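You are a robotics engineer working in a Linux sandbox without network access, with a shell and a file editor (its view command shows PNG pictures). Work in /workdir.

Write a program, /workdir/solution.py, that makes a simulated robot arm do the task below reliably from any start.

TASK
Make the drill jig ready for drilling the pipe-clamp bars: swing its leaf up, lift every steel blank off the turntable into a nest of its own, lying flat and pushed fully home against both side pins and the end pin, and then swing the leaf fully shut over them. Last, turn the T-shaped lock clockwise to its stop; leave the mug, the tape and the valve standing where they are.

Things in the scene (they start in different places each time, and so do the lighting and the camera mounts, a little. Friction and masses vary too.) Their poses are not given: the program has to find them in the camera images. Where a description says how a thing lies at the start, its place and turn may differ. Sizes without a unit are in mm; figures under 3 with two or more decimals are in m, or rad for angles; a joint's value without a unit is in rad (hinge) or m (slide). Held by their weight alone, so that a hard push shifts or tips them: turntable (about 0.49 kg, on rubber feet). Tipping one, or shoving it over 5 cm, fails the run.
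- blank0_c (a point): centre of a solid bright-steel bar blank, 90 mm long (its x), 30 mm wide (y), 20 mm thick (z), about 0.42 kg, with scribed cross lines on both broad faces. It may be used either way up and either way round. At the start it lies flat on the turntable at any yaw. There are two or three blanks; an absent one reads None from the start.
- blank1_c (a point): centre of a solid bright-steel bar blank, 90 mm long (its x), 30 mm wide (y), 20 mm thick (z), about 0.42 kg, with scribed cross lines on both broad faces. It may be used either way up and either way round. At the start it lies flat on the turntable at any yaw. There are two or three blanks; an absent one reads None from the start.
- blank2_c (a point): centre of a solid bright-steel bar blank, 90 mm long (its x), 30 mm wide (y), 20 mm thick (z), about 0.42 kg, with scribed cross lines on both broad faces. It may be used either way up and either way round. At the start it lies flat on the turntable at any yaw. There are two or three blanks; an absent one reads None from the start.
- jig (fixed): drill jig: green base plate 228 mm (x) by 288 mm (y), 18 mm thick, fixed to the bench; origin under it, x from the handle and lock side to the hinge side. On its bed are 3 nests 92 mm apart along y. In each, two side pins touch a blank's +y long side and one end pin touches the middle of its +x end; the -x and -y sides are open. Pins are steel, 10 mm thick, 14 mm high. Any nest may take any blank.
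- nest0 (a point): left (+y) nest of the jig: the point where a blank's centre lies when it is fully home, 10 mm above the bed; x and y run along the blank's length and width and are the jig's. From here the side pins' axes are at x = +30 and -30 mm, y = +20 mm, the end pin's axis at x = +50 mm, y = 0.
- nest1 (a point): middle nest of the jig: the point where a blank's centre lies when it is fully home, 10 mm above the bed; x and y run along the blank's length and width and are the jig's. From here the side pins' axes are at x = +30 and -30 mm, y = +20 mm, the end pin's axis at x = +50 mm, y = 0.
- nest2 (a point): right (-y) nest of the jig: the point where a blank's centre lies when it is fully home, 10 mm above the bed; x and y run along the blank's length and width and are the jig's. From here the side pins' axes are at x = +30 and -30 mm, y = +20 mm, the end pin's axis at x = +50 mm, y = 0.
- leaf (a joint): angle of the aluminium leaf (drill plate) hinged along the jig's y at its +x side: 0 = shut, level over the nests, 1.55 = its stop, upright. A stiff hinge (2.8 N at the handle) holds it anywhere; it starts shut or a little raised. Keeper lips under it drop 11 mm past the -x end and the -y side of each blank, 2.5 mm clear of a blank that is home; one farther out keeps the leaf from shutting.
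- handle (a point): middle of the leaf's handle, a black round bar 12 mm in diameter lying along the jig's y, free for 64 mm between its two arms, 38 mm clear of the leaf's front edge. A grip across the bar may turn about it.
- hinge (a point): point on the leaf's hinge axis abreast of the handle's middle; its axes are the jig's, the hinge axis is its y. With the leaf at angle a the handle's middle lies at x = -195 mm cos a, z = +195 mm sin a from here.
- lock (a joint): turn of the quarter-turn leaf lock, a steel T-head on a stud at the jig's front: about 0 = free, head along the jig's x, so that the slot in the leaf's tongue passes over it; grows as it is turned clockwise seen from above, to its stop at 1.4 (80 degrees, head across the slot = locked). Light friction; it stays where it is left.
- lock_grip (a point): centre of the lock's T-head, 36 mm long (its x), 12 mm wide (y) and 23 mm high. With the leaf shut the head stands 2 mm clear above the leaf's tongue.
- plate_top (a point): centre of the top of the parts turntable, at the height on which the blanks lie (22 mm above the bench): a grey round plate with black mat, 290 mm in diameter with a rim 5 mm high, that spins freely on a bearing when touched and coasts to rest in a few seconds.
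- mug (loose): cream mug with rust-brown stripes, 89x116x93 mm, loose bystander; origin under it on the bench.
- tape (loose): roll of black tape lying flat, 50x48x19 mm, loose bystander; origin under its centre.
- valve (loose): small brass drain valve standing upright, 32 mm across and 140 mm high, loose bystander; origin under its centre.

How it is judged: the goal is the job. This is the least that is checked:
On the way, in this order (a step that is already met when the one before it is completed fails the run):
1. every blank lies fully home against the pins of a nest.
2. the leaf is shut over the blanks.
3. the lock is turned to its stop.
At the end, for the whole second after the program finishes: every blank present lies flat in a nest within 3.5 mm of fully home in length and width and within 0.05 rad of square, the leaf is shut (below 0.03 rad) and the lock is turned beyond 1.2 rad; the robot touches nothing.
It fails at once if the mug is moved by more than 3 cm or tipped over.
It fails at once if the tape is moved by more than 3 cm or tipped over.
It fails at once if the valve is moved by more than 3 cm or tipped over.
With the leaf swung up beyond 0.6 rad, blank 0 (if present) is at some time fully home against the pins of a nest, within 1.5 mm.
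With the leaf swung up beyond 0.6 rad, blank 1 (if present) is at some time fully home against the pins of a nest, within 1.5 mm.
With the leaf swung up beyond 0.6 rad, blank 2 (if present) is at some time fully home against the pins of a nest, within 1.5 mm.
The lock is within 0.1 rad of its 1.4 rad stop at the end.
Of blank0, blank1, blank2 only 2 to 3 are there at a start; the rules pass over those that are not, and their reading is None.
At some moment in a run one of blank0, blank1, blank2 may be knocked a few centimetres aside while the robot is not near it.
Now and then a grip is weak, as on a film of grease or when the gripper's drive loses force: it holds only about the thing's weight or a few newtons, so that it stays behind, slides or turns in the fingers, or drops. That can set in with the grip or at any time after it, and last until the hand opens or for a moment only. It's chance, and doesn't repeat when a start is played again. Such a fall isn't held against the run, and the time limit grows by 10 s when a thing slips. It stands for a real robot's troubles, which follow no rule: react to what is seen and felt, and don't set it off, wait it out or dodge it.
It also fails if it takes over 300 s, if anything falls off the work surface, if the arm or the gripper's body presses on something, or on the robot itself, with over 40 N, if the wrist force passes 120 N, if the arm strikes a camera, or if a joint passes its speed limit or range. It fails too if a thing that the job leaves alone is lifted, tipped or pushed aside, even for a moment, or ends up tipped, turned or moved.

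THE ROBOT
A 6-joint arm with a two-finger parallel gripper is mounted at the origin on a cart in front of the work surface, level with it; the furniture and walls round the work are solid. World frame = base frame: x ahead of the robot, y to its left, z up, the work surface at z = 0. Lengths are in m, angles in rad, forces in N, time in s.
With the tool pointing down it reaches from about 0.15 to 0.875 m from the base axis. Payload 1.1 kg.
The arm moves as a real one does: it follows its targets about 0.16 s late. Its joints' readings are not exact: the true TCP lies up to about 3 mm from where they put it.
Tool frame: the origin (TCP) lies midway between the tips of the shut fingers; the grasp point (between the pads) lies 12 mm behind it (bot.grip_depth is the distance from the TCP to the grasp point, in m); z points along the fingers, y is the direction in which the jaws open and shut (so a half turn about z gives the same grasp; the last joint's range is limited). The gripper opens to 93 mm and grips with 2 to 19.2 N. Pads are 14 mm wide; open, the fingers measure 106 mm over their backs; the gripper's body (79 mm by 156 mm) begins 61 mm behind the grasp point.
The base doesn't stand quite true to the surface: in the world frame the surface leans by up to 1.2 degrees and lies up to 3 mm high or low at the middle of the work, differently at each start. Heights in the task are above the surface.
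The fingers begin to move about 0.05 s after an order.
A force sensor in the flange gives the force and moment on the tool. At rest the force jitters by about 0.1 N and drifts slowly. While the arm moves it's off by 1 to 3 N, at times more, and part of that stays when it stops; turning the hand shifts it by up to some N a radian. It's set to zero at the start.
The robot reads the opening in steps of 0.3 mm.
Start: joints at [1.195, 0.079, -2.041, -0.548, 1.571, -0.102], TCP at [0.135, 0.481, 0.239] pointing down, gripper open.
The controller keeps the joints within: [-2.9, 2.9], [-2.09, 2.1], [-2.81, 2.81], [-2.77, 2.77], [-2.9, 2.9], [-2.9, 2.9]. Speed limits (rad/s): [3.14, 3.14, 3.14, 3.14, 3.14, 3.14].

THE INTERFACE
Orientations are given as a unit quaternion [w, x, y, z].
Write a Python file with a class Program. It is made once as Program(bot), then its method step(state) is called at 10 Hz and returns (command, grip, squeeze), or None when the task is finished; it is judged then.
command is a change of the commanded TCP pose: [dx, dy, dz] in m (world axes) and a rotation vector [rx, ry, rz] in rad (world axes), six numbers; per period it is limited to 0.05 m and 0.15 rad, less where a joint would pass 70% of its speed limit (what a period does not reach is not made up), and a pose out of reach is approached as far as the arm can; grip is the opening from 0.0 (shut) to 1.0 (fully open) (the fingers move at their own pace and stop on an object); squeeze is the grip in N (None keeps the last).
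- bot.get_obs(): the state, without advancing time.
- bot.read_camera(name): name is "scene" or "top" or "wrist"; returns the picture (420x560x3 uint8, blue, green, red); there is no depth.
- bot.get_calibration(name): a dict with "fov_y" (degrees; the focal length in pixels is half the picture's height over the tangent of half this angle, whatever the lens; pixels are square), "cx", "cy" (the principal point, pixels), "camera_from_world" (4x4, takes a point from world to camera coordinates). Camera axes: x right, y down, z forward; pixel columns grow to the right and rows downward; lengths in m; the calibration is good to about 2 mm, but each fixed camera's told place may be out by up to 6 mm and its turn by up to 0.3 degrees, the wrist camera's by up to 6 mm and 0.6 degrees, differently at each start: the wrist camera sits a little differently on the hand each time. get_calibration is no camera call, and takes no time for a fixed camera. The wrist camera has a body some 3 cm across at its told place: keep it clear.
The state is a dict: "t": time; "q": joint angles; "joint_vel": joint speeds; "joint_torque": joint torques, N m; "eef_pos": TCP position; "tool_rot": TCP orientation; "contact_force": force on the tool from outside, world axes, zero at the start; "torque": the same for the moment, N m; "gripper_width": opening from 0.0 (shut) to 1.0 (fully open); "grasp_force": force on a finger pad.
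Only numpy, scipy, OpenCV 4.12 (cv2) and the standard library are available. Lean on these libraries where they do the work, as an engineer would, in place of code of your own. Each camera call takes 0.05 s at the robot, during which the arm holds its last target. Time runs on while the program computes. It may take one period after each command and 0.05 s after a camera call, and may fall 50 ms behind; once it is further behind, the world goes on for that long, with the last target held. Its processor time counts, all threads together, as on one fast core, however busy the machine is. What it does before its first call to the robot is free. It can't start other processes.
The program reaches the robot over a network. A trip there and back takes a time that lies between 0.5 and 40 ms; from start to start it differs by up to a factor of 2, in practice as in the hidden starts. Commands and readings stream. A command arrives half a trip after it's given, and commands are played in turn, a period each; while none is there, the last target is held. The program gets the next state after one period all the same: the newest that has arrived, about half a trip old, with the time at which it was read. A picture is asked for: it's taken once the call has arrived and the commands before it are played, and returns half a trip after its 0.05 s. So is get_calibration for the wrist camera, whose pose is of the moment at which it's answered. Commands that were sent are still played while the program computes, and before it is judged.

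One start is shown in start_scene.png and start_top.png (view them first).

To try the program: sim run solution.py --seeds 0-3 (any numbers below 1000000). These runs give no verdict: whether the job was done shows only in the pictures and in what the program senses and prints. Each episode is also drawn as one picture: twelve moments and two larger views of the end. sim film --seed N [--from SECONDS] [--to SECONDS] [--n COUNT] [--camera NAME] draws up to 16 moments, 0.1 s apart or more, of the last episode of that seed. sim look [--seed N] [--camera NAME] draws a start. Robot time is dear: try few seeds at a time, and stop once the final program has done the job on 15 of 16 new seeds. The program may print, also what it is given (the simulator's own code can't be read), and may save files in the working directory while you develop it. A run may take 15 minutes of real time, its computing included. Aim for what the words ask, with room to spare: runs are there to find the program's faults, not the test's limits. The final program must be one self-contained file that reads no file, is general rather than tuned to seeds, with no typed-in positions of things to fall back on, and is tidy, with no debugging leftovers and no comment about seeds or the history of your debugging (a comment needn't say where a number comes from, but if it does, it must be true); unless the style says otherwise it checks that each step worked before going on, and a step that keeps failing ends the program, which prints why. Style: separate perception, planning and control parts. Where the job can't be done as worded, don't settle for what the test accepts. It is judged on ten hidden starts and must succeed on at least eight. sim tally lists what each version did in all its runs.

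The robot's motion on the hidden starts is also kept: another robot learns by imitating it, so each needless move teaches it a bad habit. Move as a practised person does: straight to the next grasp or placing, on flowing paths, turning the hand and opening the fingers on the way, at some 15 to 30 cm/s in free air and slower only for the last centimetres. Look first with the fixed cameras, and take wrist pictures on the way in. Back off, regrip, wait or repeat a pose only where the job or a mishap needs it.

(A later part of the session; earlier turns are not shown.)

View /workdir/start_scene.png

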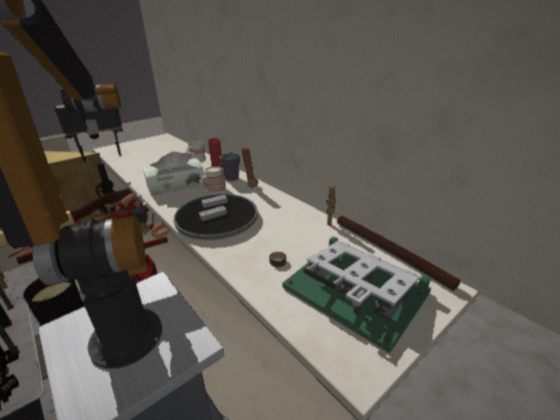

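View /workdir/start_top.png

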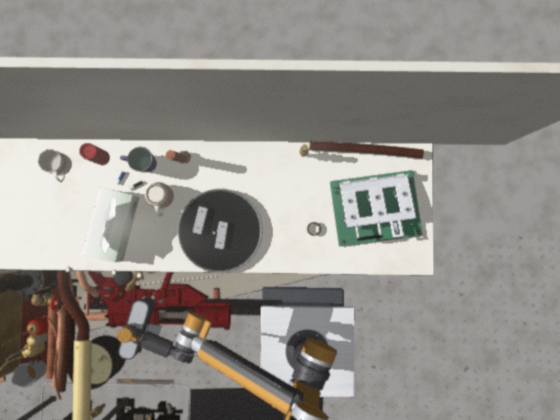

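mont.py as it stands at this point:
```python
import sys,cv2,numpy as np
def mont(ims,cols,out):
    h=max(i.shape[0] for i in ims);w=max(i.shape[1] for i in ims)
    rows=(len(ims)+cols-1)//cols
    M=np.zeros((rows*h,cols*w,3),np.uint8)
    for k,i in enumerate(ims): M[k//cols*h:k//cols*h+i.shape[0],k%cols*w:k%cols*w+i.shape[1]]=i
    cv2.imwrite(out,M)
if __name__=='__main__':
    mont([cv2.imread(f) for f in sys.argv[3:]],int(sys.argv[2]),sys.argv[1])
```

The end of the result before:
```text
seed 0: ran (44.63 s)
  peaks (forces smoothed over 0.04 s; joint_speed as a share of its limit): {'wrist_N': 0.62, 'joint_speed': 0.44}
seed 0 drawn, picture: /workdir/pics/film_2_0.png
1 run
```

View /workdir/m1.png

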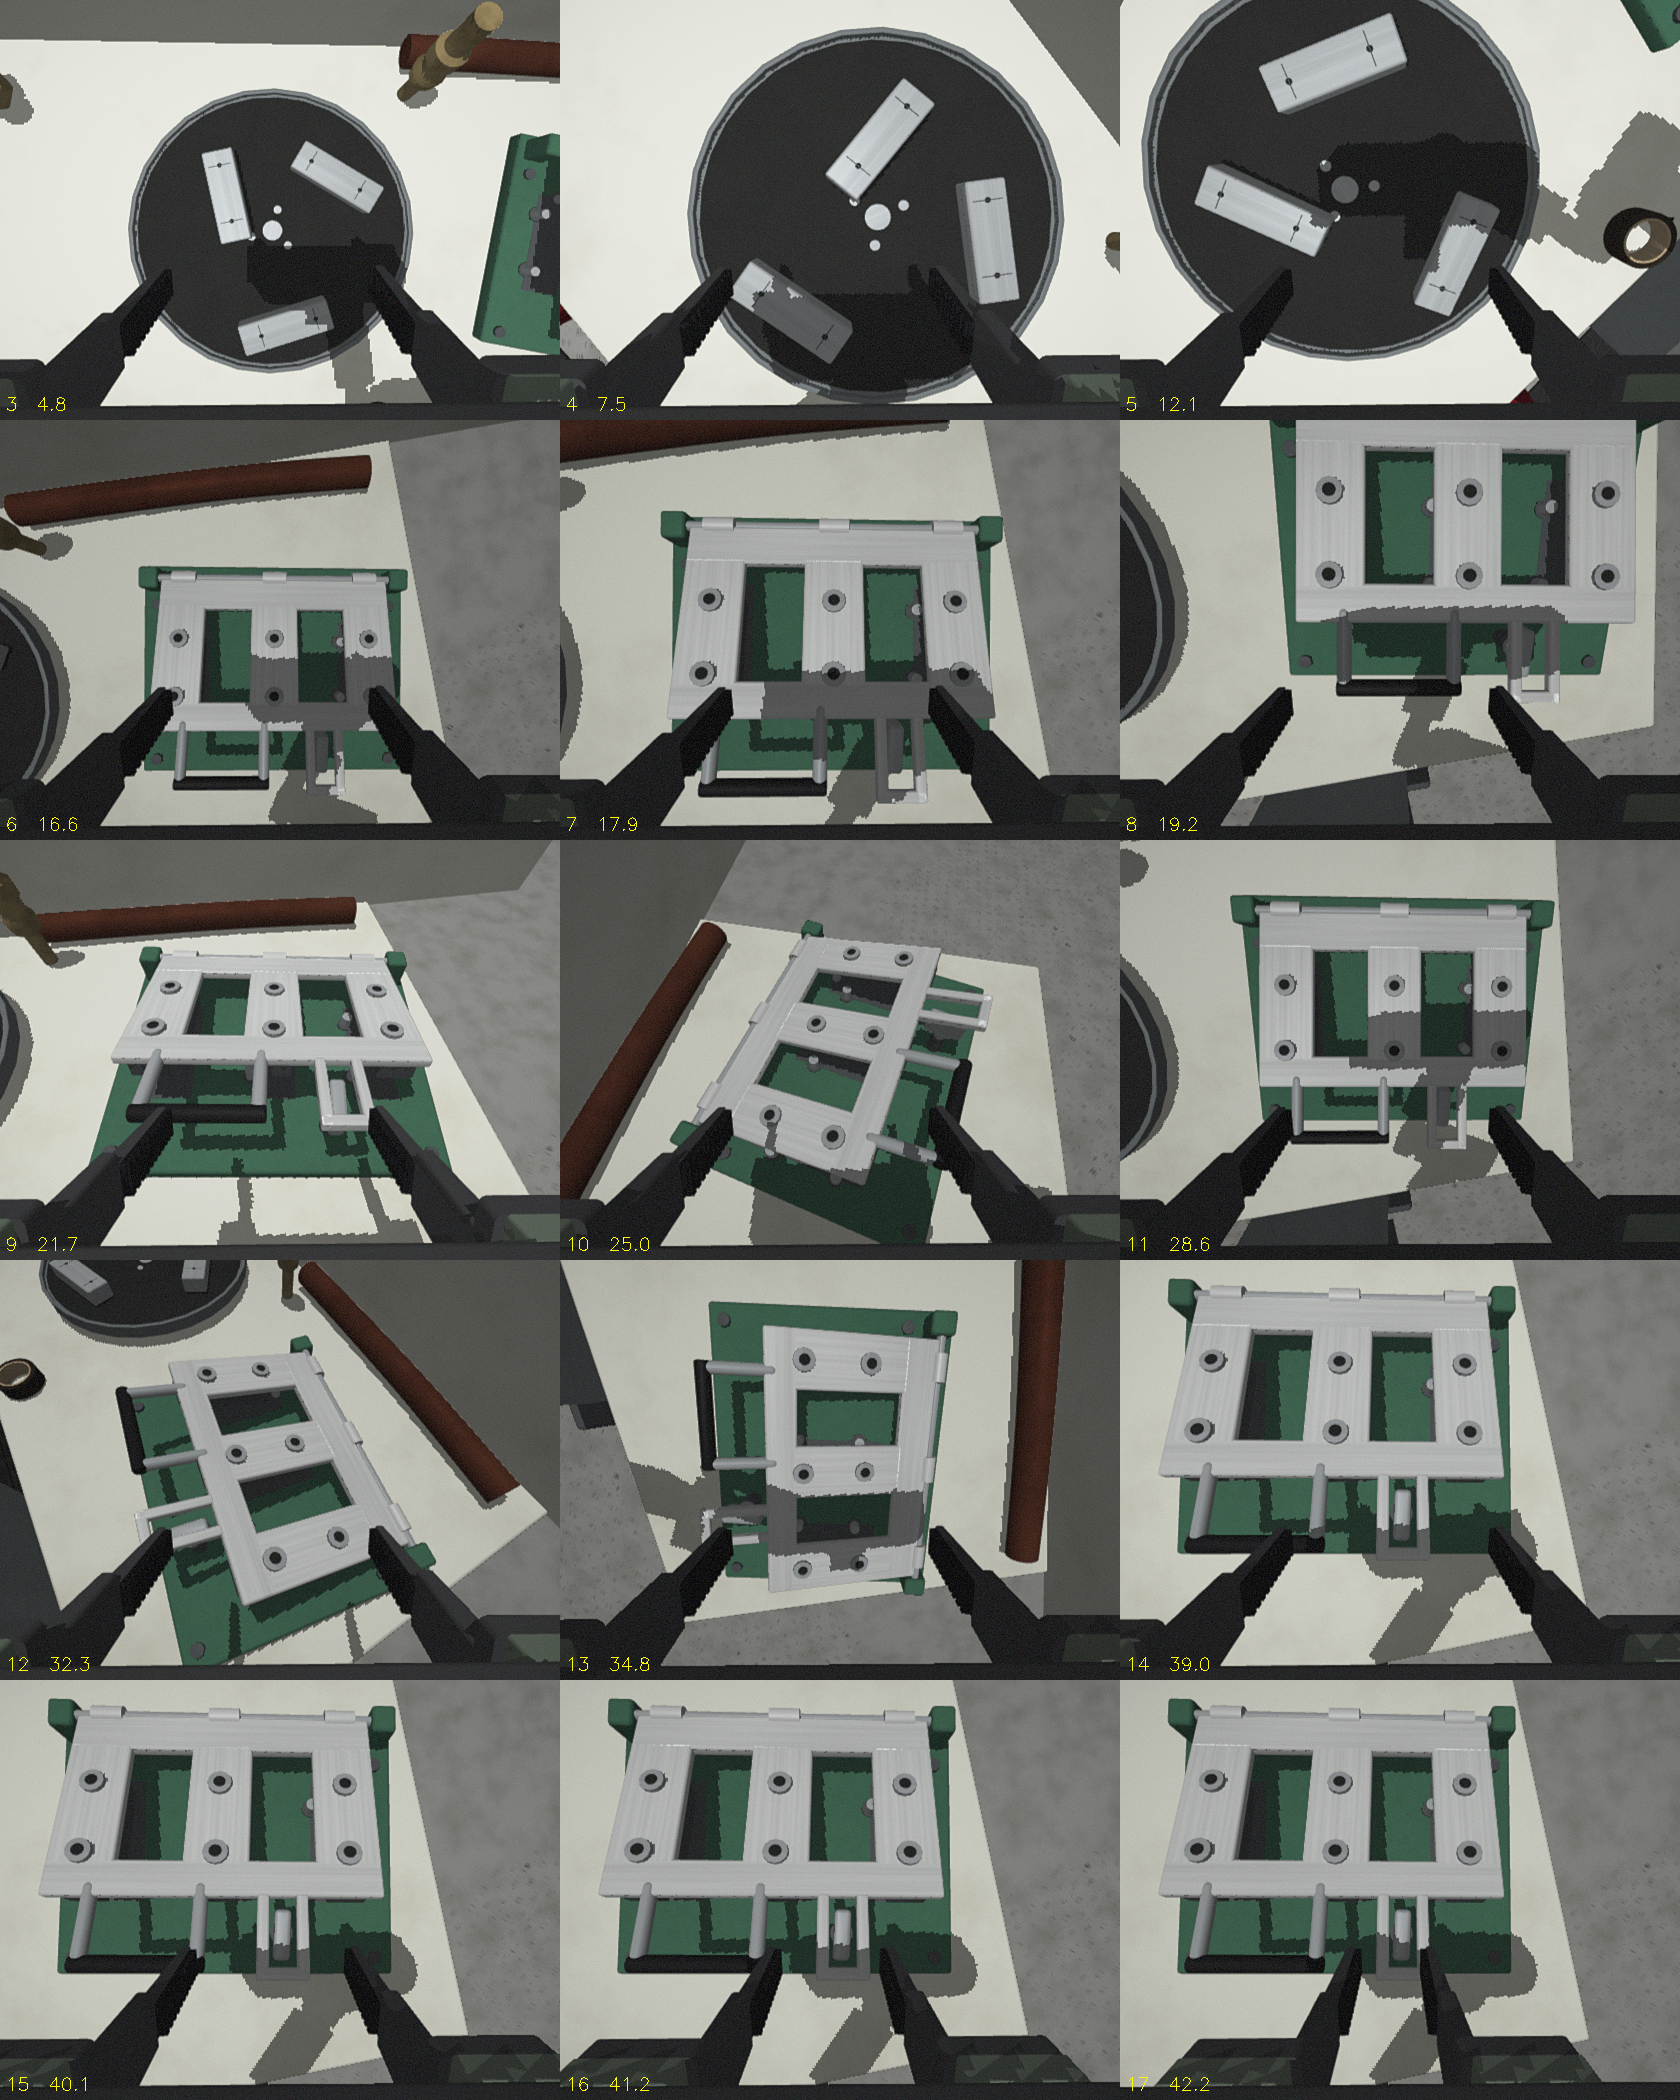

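```bash
cd /workdir; cat > kin.py <<'E'
import pickle,numpy as np
from scipy.spatial.transform import Rotation as R
from scipy.optimize import least_squares
np.set_printoptions(precision=4,suppress=True,linewidth=150)
log,pics=pickle.load(open('data/survey0.pkl','rb'))
q=np.array([l['q'] for l in log]);P=np.array([l['eef_pos'] for l in log]);Q=R.from_quat([l['tool_rot'] for l in log],scalar_first=True)
print(q.min(0),q.max(0))
import itertools
def rot(a,t): return R.from_euler(a,t[:,None] if False else t)
best=[]
for s5,s6,sg in itertools.product((1,-1),repeat=3):
  for ax5 in 'xz':
    for ax6 in 'xyz':
        if ax5==ax6: continue
        A=rot('z',q[:,0])*rot('y',sg*(q[:,1]-q[:,2]+q[:,3]))*rot(ax5,s5*q[:,4])*rot(ax6,s6*q[:,5])
        E=A.inv()*Q;m=E.mean();best.append(((E*m.inv()).magnitude().max(),sg,ax5,s5,ax6,s6,m.as_matrix().round(3).tolist()))
best.sort(key=lambda b:b[0]);print(best[:3])
_,sg,ax5,s5,ax6,s6,_=best[0]
R1=rot('z',q[:,0]);R2=R1*rot('y',sg*q[:,1]);R3=R1*rot('y',sg*(q[:,1]-q[:,2]));R4=R1*rot('y',sg*(q[:,1]-q[:,2]+q[:,3]));R5=R4*rot(ax5,s5*q[:,4]);R6=R5*rot(ax6,s6*q[:,5])
A=np.concatenate([x.as_matrix() for x in(R1,R2,R3,R4,R5,R6)],2).reshape(-1,18)
x=np.linalg.lstsq(A,P.ravel(),rcond=1e-6)[0];print(x.reshape(6,3),np.abs(A@x-P.ravel()).max())
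for l in log[::12]: print('%.2f'%l['t'],(l['eef_pos']-l['pc'])*1e3,l['contact_force'],l['torque'],'%.3f'%l['gripper_width'])
print([round(l['t'],3) for l in log[40:55]]);print([(round(l['g'],2),round(l['gripper_width'],2)) for l in log[-42:]])
for p in pics:
    if p['cam']=='wrist':
        o=p['st'];T=np.eye(4);T[:3,:3]=R.from_quat(o['tool_rot'],scalar_first=True).as_matrix();T[:3,3]=o['eef_pos']
        X=np.linalg.inv(T)@np.linalg.inv(p['cal']['camera_from_world']);print(X[:3,3],R.from_matrix(X[:3,:3]).as_rotvec())
E
python3 kin.py
```

```text
[-0.9636 -0.0453 -2.6398 -2.4996  0.9109 -2.0798] [ 1.1947  0.7012 -1.8733 -0.3877  2.2072  1.1607]
[(np.float64(8.968100940422724e-16), 1, 'z', 1, 'y', -1, [[0.0, -1.0, 0.0], [0.0, 0.0, -1.0], [1.0, 0.0, 0.0]]), (np.float64(1.085807713139898), -1, 'z', 1, 'y', 1, [[0.0, -1.0, -0.001], [-0.497, -0.001, 0.868], [-0.868, 0.0, -0.497]]), (np.float64(1.1473682741138278), 1, 'z', -1, 'y', 1, [[0.004, 0.999, -0.041], [-0.21, 0.041, 0.977], [0.978, 0.004, 0.21]])]
[[-0.      0.0128  0.2402]
 [ 0.      0.0128  0.3953]
 [-0.      0.0128  0.373 ]
 [ 0.      0.0128  0.074 ]
 [-0.     -0.1006  0.074 ]
 [ 0.     -0.1006  0.    ]] 1.1102230246251565e-15
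0.00 [0. 0. 0.] [0. 0. 0.] [-0.     -0.0005  0.0003] 1.001
1.41 [-23.2129  21.4291   0.7655] [ 2.2617  0.513  -0.6328] [-0.0153 -0.0742 -0.0139] 1.001
2.61 [-12.5348  11.1849   1.0477] [ 6.4739 -4.1812 -0.4763] [-0.1385 -0.2349 -0.05  ] 1.001
3.81 [-17.6133  21.2798   8.7143] [ 8.7257 -8.061   1.014 ] [-0.2627 -0.2256 -0.1343] 1.001
5.08 [1.6349 0.5533 4.4235] [ 8.4771 -9.3859  2.4626] [-0.285  -0.1884 -0.1752] 1.001
6.28 [3.4284 0.4315 9.1375] [ 4.7101 -3.1852  2.7222] [-0.1419 -0.1025 -0.0881] 1.001
7.57 [0.2222 0.6366 0.7628] [ 3.7404 -1.4188  2.8078] [-0.1001 -0.0529 -0.0479] 1.001
8.77 [-0.9893  0.1612 -1.29  ] [ 7.6004 -4.2992  1.865 ] [-0.1846 -0.1578 -0.1034] 1.001
9.97 [-1.018   0.151  -1.4411] [  7.4381 -12.5416   0.2734] [-0.449  -0.253  -0.1868] 1.001
11.17 [-0.7785  0.3411 -1.0016] [  4.7909 -17.9356  -0.4164] [-0.6376 -0.1852 -0.1765] 1.001
12.45 [ 1.9406  9.5415 -3.9488] [  4.8793 -17.5943   0.3518] [-0.6173 -0.1957 -0.1776] 1.001
13.65 [ 2.5763 13.6856 -6.2829] [  7.9619 -11.3898   1.0492] [-0.3811 -0.2217 -0.175 ] 1.001
14.85 [-4.467  30.4281 -1.3187] [ 8.0558 -9.734   1.4797] [-0.3015 -0.218  -0.177 ] 1.001
16.05 [-0.1482  2.7773  0.479 ] [  8.4238 -11.9058   2.6106] [-0.3516 -0.2047 -0.1997] 1.001
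17.33 [2.3445 0.0549 5.2267] [  8.5004 -11.6398   1.7994] [-0.3549 -0.1972 -0.202 ] 1.001
18.62 [ 3.5199 -4.2695  0.371 ] [  8.0499 -10.6379   0.0197] [-0.3856 -0.2735 -0.1267] 1.001
19.90 [7.2495 5.9783 4.6035] [  7.9601 -11.794    2.0979] [-0.3595 -0.2563 -0.1821] 1.001
21.10 [1.0347 0.8821 1.3189] [  6.3995 -10.8825   8.1598] [-0.1556 -0.0238 -0.32  ] 1.001
22.38 [-7.8044 -4.9708 -2.0419] [  5.9584 -11.7174   7.7034] [-0.1769 -0.0388 -0.3299] 1.001
23.58 [-9.5186 -5.9633 -4.2753] [  3.7176 -17.6265   7.381 ] [-0.3002 -0.064  -0.3019] 1.001
24.78 [0.045  0.556  0.4632] [ -0.4862 -18.61     7.1924] [-0.3144 -0.0364 -0.2449] 1.001
26.07 [ 2.137   8.0896 -1.8939] [  3.0392 -18.8414   6.4771] [-0.3795 -0.108  -0.222 ] 1.001
27.27 [ 1.1419  7.356  -2.3503] [  8.6629 -14.0437   0.9675] [-0.4277 -0.2619 -0.1567] 1.001
28.47 [0.2121 0.6628 0.7636] [  8.7689 -11.1647   0.024 ] [-0.3919 -0.304  -0.1159] 1.001
29.75 [1.8257 7.7911 3.9652] [ 8.4016 -7.3287  2.1512] [-0.3002 -0.2269 -0.1573] 1.001
30.95 [0.8763 7.4182 2.6227] [ 3.9833 -3.2681  6.9794] [-0.1618  0.0018 -0.1105] 1.001
32.15 [0.2221 0.6607 0.7717] [ 2.1915 -2.2054  7.4811] [-0.1478  0.0779 -0.0502] 1.001
33.42 [ -6.2388 -12.0821  -4.7804] [ 0.3639 -0.5719  3.9754] [-0.1129  0.0585  0.0034] 1.001
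34.62 [0.1251 0.3769 0.7021] [-1.2609  0.0325 -0.0512] [0.0066 0.0369 0.    ] 1.001
35.91 [5.8707 1.9105 4.2863] [ 1.9982 -0.7603  0.5536] [-0.0287 -0.0508 -0.0121] 1.001
37.11 [6.8365 1.9173 5.777 ] [ 7.6421 -6.6442  2.5872] [-0.1835 -0.1825 -0.1187] 1.001
38.31 [1.1102 0.7695 1.6602] [  9.0939 -11.2179   2.9455] [-0.3225 -0.2037 -0.2146] 1.001
39.59 [0.2342 0.6056 0.7548] [  8.924  -11.3068   3.2201] [-0.3185 -0.2077 -0.216 ] 0.751
40.88 [0.2201 0.5828 0.7504] [  8.4912 -11.0916   3.5516] [-0.3184 -0.1936 -0.2177] 0.501
42.16 [0.2362 0.5816 0.7674] [  8.945  -11.143    3.0547] [-0.3197 -0.2015 -0.22  ] 0.300
[4.208, 4.308, 4.408, 4.508, 4.608, 4.708, 4.883, 4.983, 5.083, 5.183, 5.283, 5.383, 5.483, 5.583, 5.683]
[(1.0, 1.0), (1.0, 1.0), (0.75, 0.96), (0.75, 0.79), (0.75, 0.75), (0.75, 0.75), (0.75, 0.75), (0.75, 0.75), (0.75, 0.75), (0.75, 0.75), (0.75, 0.75), (0.75, 0.75), (0.5, 0.71), (0.5, 0.54), (0.5, 0.5), (0.5, 0.5), (0.5, 0.5), (0.5, 0.5), (0.5, 0.5), (0.5, 0.5), (0.5, 0.5), (0.5, 0.5), (0.3, 0.46), (0.3, 0.32), (0.3, 0.3), (0.3, 0.3), (0.3, 0.3), (0.3, 0.3), (0.3, 0.3), (0.3, 0.3), (0.3, 0.3), (0.3, 0.3), (0, 0.26), (0, 0.05), (0, 0.01), (0, 0.01), (0, 0.01), (0, 0.01), (0, 0.01), (0, 0.01), (0, 0.01), (0, 0.01)]
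[ 0.0645  0.0078 -0.1426] [-0.1988 -0.1989  1.5616]
[ 0.0645  0.0078 -0.1426] [-0.1988 -0.1989  1.5616]
[ 0.0645  0.0078 -0.1426] [-0.1988 -0.1988  1.5616]
[ 0.0645  0.0078 -0.1426] [-0.1988 -0.1989  1.5616]
[ 0.0645  0.0078 -0.1426] [-0.1988 -0.1989  1.5617]
[ 0.0645  0.0078 -0.1426] [-0.1987 -0.1989  1.5617]
[ 0.0645  0.0078 -0.1426] [-0.1988 -0.1989  1.5616]
[ 0.0645  0.0078 -0.1426] [-0.1988 -0.1989  1.5616]
[ 0.0645  0.0078 -0.1426] [-0.1987 -0.1989  1.5617]
[ 0.0645  0.0078 -0.1425] [-0.1988 -0.1989  1.5617]
[ 0.0645  0.0078 -0.1426] [-0.1988 -0.1989  1.5616]
[ 0.0645  0.0078 -0.1426] [-0.1988 -0.1989  1.5616]
[ 0.0645  0.0078 -0.1425] [-0.1988 -0.1989  1.5616]
[ 0.0645  0.0078 -0.1426] [-0.1988 -0.1989  1.5616]
[ 0.0645  0.0078 -0.1426] [-0.1988 -0.1989  1.5616]
[ 0.0645  0.0078 -0.1426] [-0.1988 -0.1989  1.5617]
[ 0.0645  0.0078 -0.1426] [-0.1988 -0.1989  1.5616]
```

```bash
cd /workdir; cat > lib.py <<'E'
import pickle,numpy as np,cv2
from scipy.spatial.transform import Rotation as R
from scipy.optimize import least_squares
np.set_printoptions(precision=4,suppress=True,linewidth=160)
def load(n): return pickle.load(open('data/%s.pkl'%n,'rb'))
def tool(o):
    T=np.eye(4);T[:3,:3]=R.from_quat(o['tool_rot'],scalar_first=True).as_matrix();T[:3,3]=o['eef_pos'];return T
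def se3(x):
    T=np.eye(4);T[:3,:3]=R.from_rotvec(x[3:6]).as_matrix();T[:3,3]=x[:3];return T
def app(T,P): return np.asarray(P)@T[:3,:3].T+T[:3,3]
def foc(c): return 210/np.tan(np.radians(c['fov_y']/2))
def proj(C,c,P,k=(0,0),df=0,dc=(0,0)):
    X=app(C,P);x=X[...,:2]/X[...,2:];r2=(x*x).sum(-1,keepdims=True)
    return x*(1+k[0]*r2+k[1]*r2*r2)*(foc(c)+df)+[c['cx']+dc[0],c['cy']+dc[1]]
def dot(im,uv,r=9):
    g=cv2.cvtColor(im,cv2.COLOR_BGR2GRAY).astype(np.float32)
    u,v=np.round(uv).astype(int)
    if not(r+2<u<558-r and r+2<v<418-r):return None
    b=cv2.GaussianBlur(g,(0,0),1.5)[v-r:v+r+1,u-r:u+r+1];j=np.unravel_index(b.argmin(),b.shape);u+=j[1]-r;v+=j[0]-r
    w=g[v-r:v+r+1,u-r:u+r+1]
    if w.shape!=(2*r+1,2*r+1):return None
    lo=np.median(w[r-1:r+2,r-1:r+2]);hi=np.percentile(w,60)
    if hi-lo<20:return None
    m=(w<(lo+hi)/2).astype(np.uint8);m=cv2.morphologyEx(m,cv2.MORPH_OPEN,np.ones((3,3)));n,l=cv2.connectedComponents(m)
    m=l==l[r,r]
    if l[r,r]==0 or m[0].any() or m[-1].any() or m[:,0].any() or m[:,-1].any():return None
    m=cv2.dilate(m.astype(np.uint8),np.ones((3,3)))*np.clip((hi-w)/(hi-lo),0,1)
    yy,xx=np.mgrid[-r:r+1,-r:r+1]
    return np.array([u+(m*xx).sum()/m.sum(),v+(m*yy).sum()/m.sum()])
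E
cat > ba.py <<'E'
from lib import *
log,pics=load('survey0')
man={7:[(149,178),(274,180),(395,180),(141,253),(273,253),(402,254)],9:[(170,147),(274,148),(376,149),(152,185),(274,186),(392,188)],12:[(261,108),(294,183),(338,276),(206,113),(236,193),(275,298)]}
man2={3:[(219,165),(232,221),(311,161),(360,190),(261,336),(315,319)],4:[(347,106),(298,166),(428,200),(437,275),(201,293),(265,337)]}
def tri(d):
    out=[]
    for j in range(len(list(d.values())[0])):
        out.append(least_squares(lambda P:np.concatenate([proj(pics[i]['cal']['camera_from_world'],pics[i]['cal'],P,(-.05,0))-d[i][j] for i in d]),[.5,0,0.05]).x)
    return np.array(out)
P=np.vstack([tri(man),tri(man2)]);print(P)
obs=[]
for i in range(3,15):
    p=pics[i]
    for j in (range(6,12) if i<6 else range(6)):
        uv=dot(p['im'],proj(p['cal']['camera_from_world'],p['cal'],P[j],(-.05,0)),10)
        if uv is not None:obs.append((i,j,uv))
print(len(obs))
X0=np.linalg.inv(tool(pics[3]['st']))@np.linalg.inv(pics[3]['cal']['camera_from_world'])
def res(x,free):
    X=X0@se3(x[:6]);Pp=x[11:].reshape(-1,3);y=x[6:11]*free
    return np.concatenate([proj(np.linalg.inv(tool(pics[i]['st'])@X),pics[i]['cal'],Pp[j],y[:2],y[2],y[3:5])-uv for i,j,uv in obs])
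for free in([1,0,0,0,0],[1,1,0,0,0],[1,0,1,1,1],[1,0,0,0,0]):
    s=least_squares(res,np.r_[np.zeros(11),P.ravel()],args=(np.array(free),),loss='soft_l1',f_scale=.5)
    print(s.x[:11],np.median(np.abs(s.fun)),s.fun.std())
P=s.x[11:].reshape(-1,3);print(P);print(X0@se3(s.x[:6]))
print([np.linalg.norm(P[a]-P[b]) for a,b in((0,1),(1,2),(0,3),(1,4),(2,5),(6,7),(8,9),(10,11))])
r=s.fun.reshape(-1,2)
for i in range(3,15):print(i,r[[k for k,o in enumerate(obs) if o[0]==i]].round(1).tolist())
pickle.dump((X0@se3(s.x[:6]),s.x[6],P),open('data/ba0.pkl','wb'))
E
python3 ba.py
```

```text
[[ 0.5344 -0.1579  0.0598]
 [ 0.5148 -0.2521  0.059 ]
 [ 0.4976 -0.3442  0.0583]
 [ 0.4793 -0.1484  0.0765]
 [ 0.4617 -0.2419  0.0746]
 [ 0.4438 -0.334   0.0727]
 [ 0.5705  0.1859  0.0687]
 [ 0.5204  0.1741  0.0748]
 [ 0.5738  0.1049  0.0695]
 [ 0.5487  0.0613  0.0669]
 [ 0.428   0.1494  0.0919]
 [ 0.4381  0.1036  0.0805]]
68
[-0.0057 -0.0047  0.002   0.0001  0.0131 -0.0082 -0.0058 -0.0027 -0.031  -0.0103  0.0766] 0.1824188150372521 0.3997536479444704
[-0.0057 -0.0048  0.0018  0.      0.013  -0.0082  0.0052 -0.0162 -0.005  -0.0052 -0.0344] 0.18338797948190688 0.3988872006869681
[-0.0054 -0.0049  0.0047  0.004   0.0161 -0.0084 -0.0077 11.382  -3.2817  1.4258 -1.5442] 0.19746783064789497 0.37325092648596747
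[-0.0057 -0.0047  0.002   0.0001  0.0131 -0.0082 -0.0058 -0.0027 -0.031  -0.0103  0.0766] 0.1824188150372521 0.3997536479444704
[[ 0.5345 -0.159   0.0664]
 [ 0.5175 -0.2492  0.0645]
 [ 0.5004 -0.3399  0.0626]
 [ 0.4822 -0.1493  0.0799]
 [ 0.465  -0.2394  0.0779]
 [ 0.4478 -0.3301  0.0761]
 [ 0.5791  0.1943  0.0431]
 [ 0.5251  0.182   0.0433]
 [ 0.584   0.1051  0.0425]
 [ 0.5561  0.0577  0.0423]
 [ 0.4147  0.1522  0.0463]
 [ 0.4305  0.0998  0.0421]]
[[ 0.0112 -0.9681 -0.2504  0.0686]
 [ 0.9999  0.0082  0.013   0.0021]
 [-0.0105 -0.2505  0.968  -0.1394]
 [ 0.      0.      0.      1.    ]]
[np.float64(0.09184358485241413), np.float64(0.09232375340519981), np.float64(0.054925676128337805), np.float64(0.05497914828076585), np.float64(0.05522572069720796), np.float64(0.05542764590152328), np.float64(0.055024344556136), np.float64(0.05489964481011822)]
3 [[0.1, -0.3], [-0.0, -0.1], [0.3, -0.1], [0.3, 0.2], [0.2, 0.6], [0.1, -0.0]]
4 [[0.0, 0.1], [0.1, -0.1], [-0.1, 0.0], [-0.0, -0.2], [0.1, -0.3], [0.1, -0.3]]
5 [[0.1, 0.2], [0.2, 0.1], [-0.1, 0.1], [-0.0, 0.0], [0.2, 0.1]]
6 [[-0.2, 0.2], [-0.1, 0.3], [0.0, 0.1], [-0.1, 0.4]]
7 [[-0.4, -0.1], [-0.2, -0.2], [-0.0, -0.2], [-0.3, -0.1], [-0.2, -0.7], [-0.1, -0.5]]
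8 [[0.3, -0.1], [0.4, -0.2], [0.2, -0.1], [0.3, 0.1], [0.4, -0.1], [0.2, -0.0]]
9 [[0.7, -0.1], [0.3, 0.7], [-0.2, 1.3], [0.7, -0.2], [0.2, 0.6], [-0.2, 1.5]]
10 [[-1.2, -0.0], [-0.9, -0.4], [-0.6, -0.9], [-0.6, 0.3], [-0.5, -0.2], [-0.2, -0.7]]
11 [[-0.0, 0.3], [0.0, 0.0], [0.4, -0.3], [-0.0, 0.4], [0.0, 0.2], [0.3, -0.0]]
12 [[-1.3, -0.0], [-1.1, -0.1], [-0.7, -0.3], [-1.0, -0.0], [-0.7, -0.1], [-0.3, -0.2]]
13 [[0.2, -0.1], [0.4, -0.1], [0.1, -0.1], [0.2, -0.1], [0.2, 0.1]]
14 [[0.3, 0.2], [-0.1, 0.3], [-0.1, 0.5], [0.2, -0.1], [-0.1, 0.1], [-0.2, 0.4]]
```

```bash
cd /workdir; cat > geo.py <<'E'
from lib import *
from mont import mont
log,pics=load('survey0');X,_,P=pickle.load(open('data/ba0.pkl','rb'))
B=np.array([[x,y,0] for x in(.0275,-.0275) for y in(.092,0,-.092)])
def cams():
    out={}
    r,_=R.align_vectors(P[:6]-P[:6].mean(0),B);L=np.eye(4);L[:3,:3]=r.as_matrix();L[:3,3]=P[:6].mean(0)
    for i in range(6,15):
        C=np.linalg.inv(tool(pics[i]['st'])@X)@L
        o=[(j,dot(pics[i]['im'],proj(C,pics[i]['cal'],B[j]),10)) for j in range(6)];o=[a for a in o if a[1] is not None]
        s=least_squares(lambda x:np.r_[np.concatenate([proj(C@se3(x),pics[i]['cal'],B[j])-uv for j,uv in o])/.2,x[:3]/.001,x[3:]/.002],np.zeros(6))
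        out[i]=C@se3(s.x)
    return L,out
def ortho(im,C,c,z,xr,yr,s=4000,grid=.01):
    xs=np.arange(xr[1],xr[0],-1/s);ys=np.arange(yr[1],yr[0],-1/s)
    G=np.stack(np.broadcast_arrays(xs[:,None],ys[None],z),-1);uv=proj(C,c,G).astype(np.float32)
    o=cv2.remap(im,uv[...,0],uv[...,1],cv2.INTER_CUBIC);o=(255*(o/255.)**.7).astype(np.uint8);g=o.copy()
    for x in np.arange(np.ceil(xr[0]/grid),xr[1]/grid):
        v=int(round((xr[1]-x*grid)*s));cv2.line(g,(0,v),(o.shape[1],v),(0,0,255),1);cv2.putText(o,'%d'%round(x*grid*1e3),(0,v),0,.4,(255,0,0))
    for y in np.arange(np.ceil(yr[0]/grid),yr[1]/grid):
        v=int(round((yr[1]-y*grid)*s));cv2.line(g,(v,0),(v,o.shape[0]),(0,0,255),1);cv2.putText(o,'%d'%round(y*grid*1e3),(v-10,12),0,.35,(255,0,0))
    return cv2.addWeighted(o,.75,g,.25,0)
if __name__=='__main__':
    L,C=cams();print(L,R.from_matrix(L[:3,:3]).as_euler('ZYX'))
    mont([cv2.resize(pics[i]['im'],None,fx=2,fy=2,interpolation=cv2.INTER_CUBIC) for i in(9,10,12,14)],2,'m2.png')
    mont([ortho(pics[i]['im'],C[i],pics[i]['cal'],-.004,(-.14,.11),(-.16,.16),3000) for i in(7,14,13,12)],2,'m1.png')
E
python3 geo.py
```

View /workdir/m1.png

View /workdir/m2.png

```text
[[ 0.9537  0.1864  0.2363  0.4912]
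 [-0.1758  0.9823 -0.0653 -0.2445]
 [-0.2443  0.0208  0.9695  0.0712]
 [ 0.      0.      0.      1.    ]] [-0.1822  0.2467  0.0214]
```

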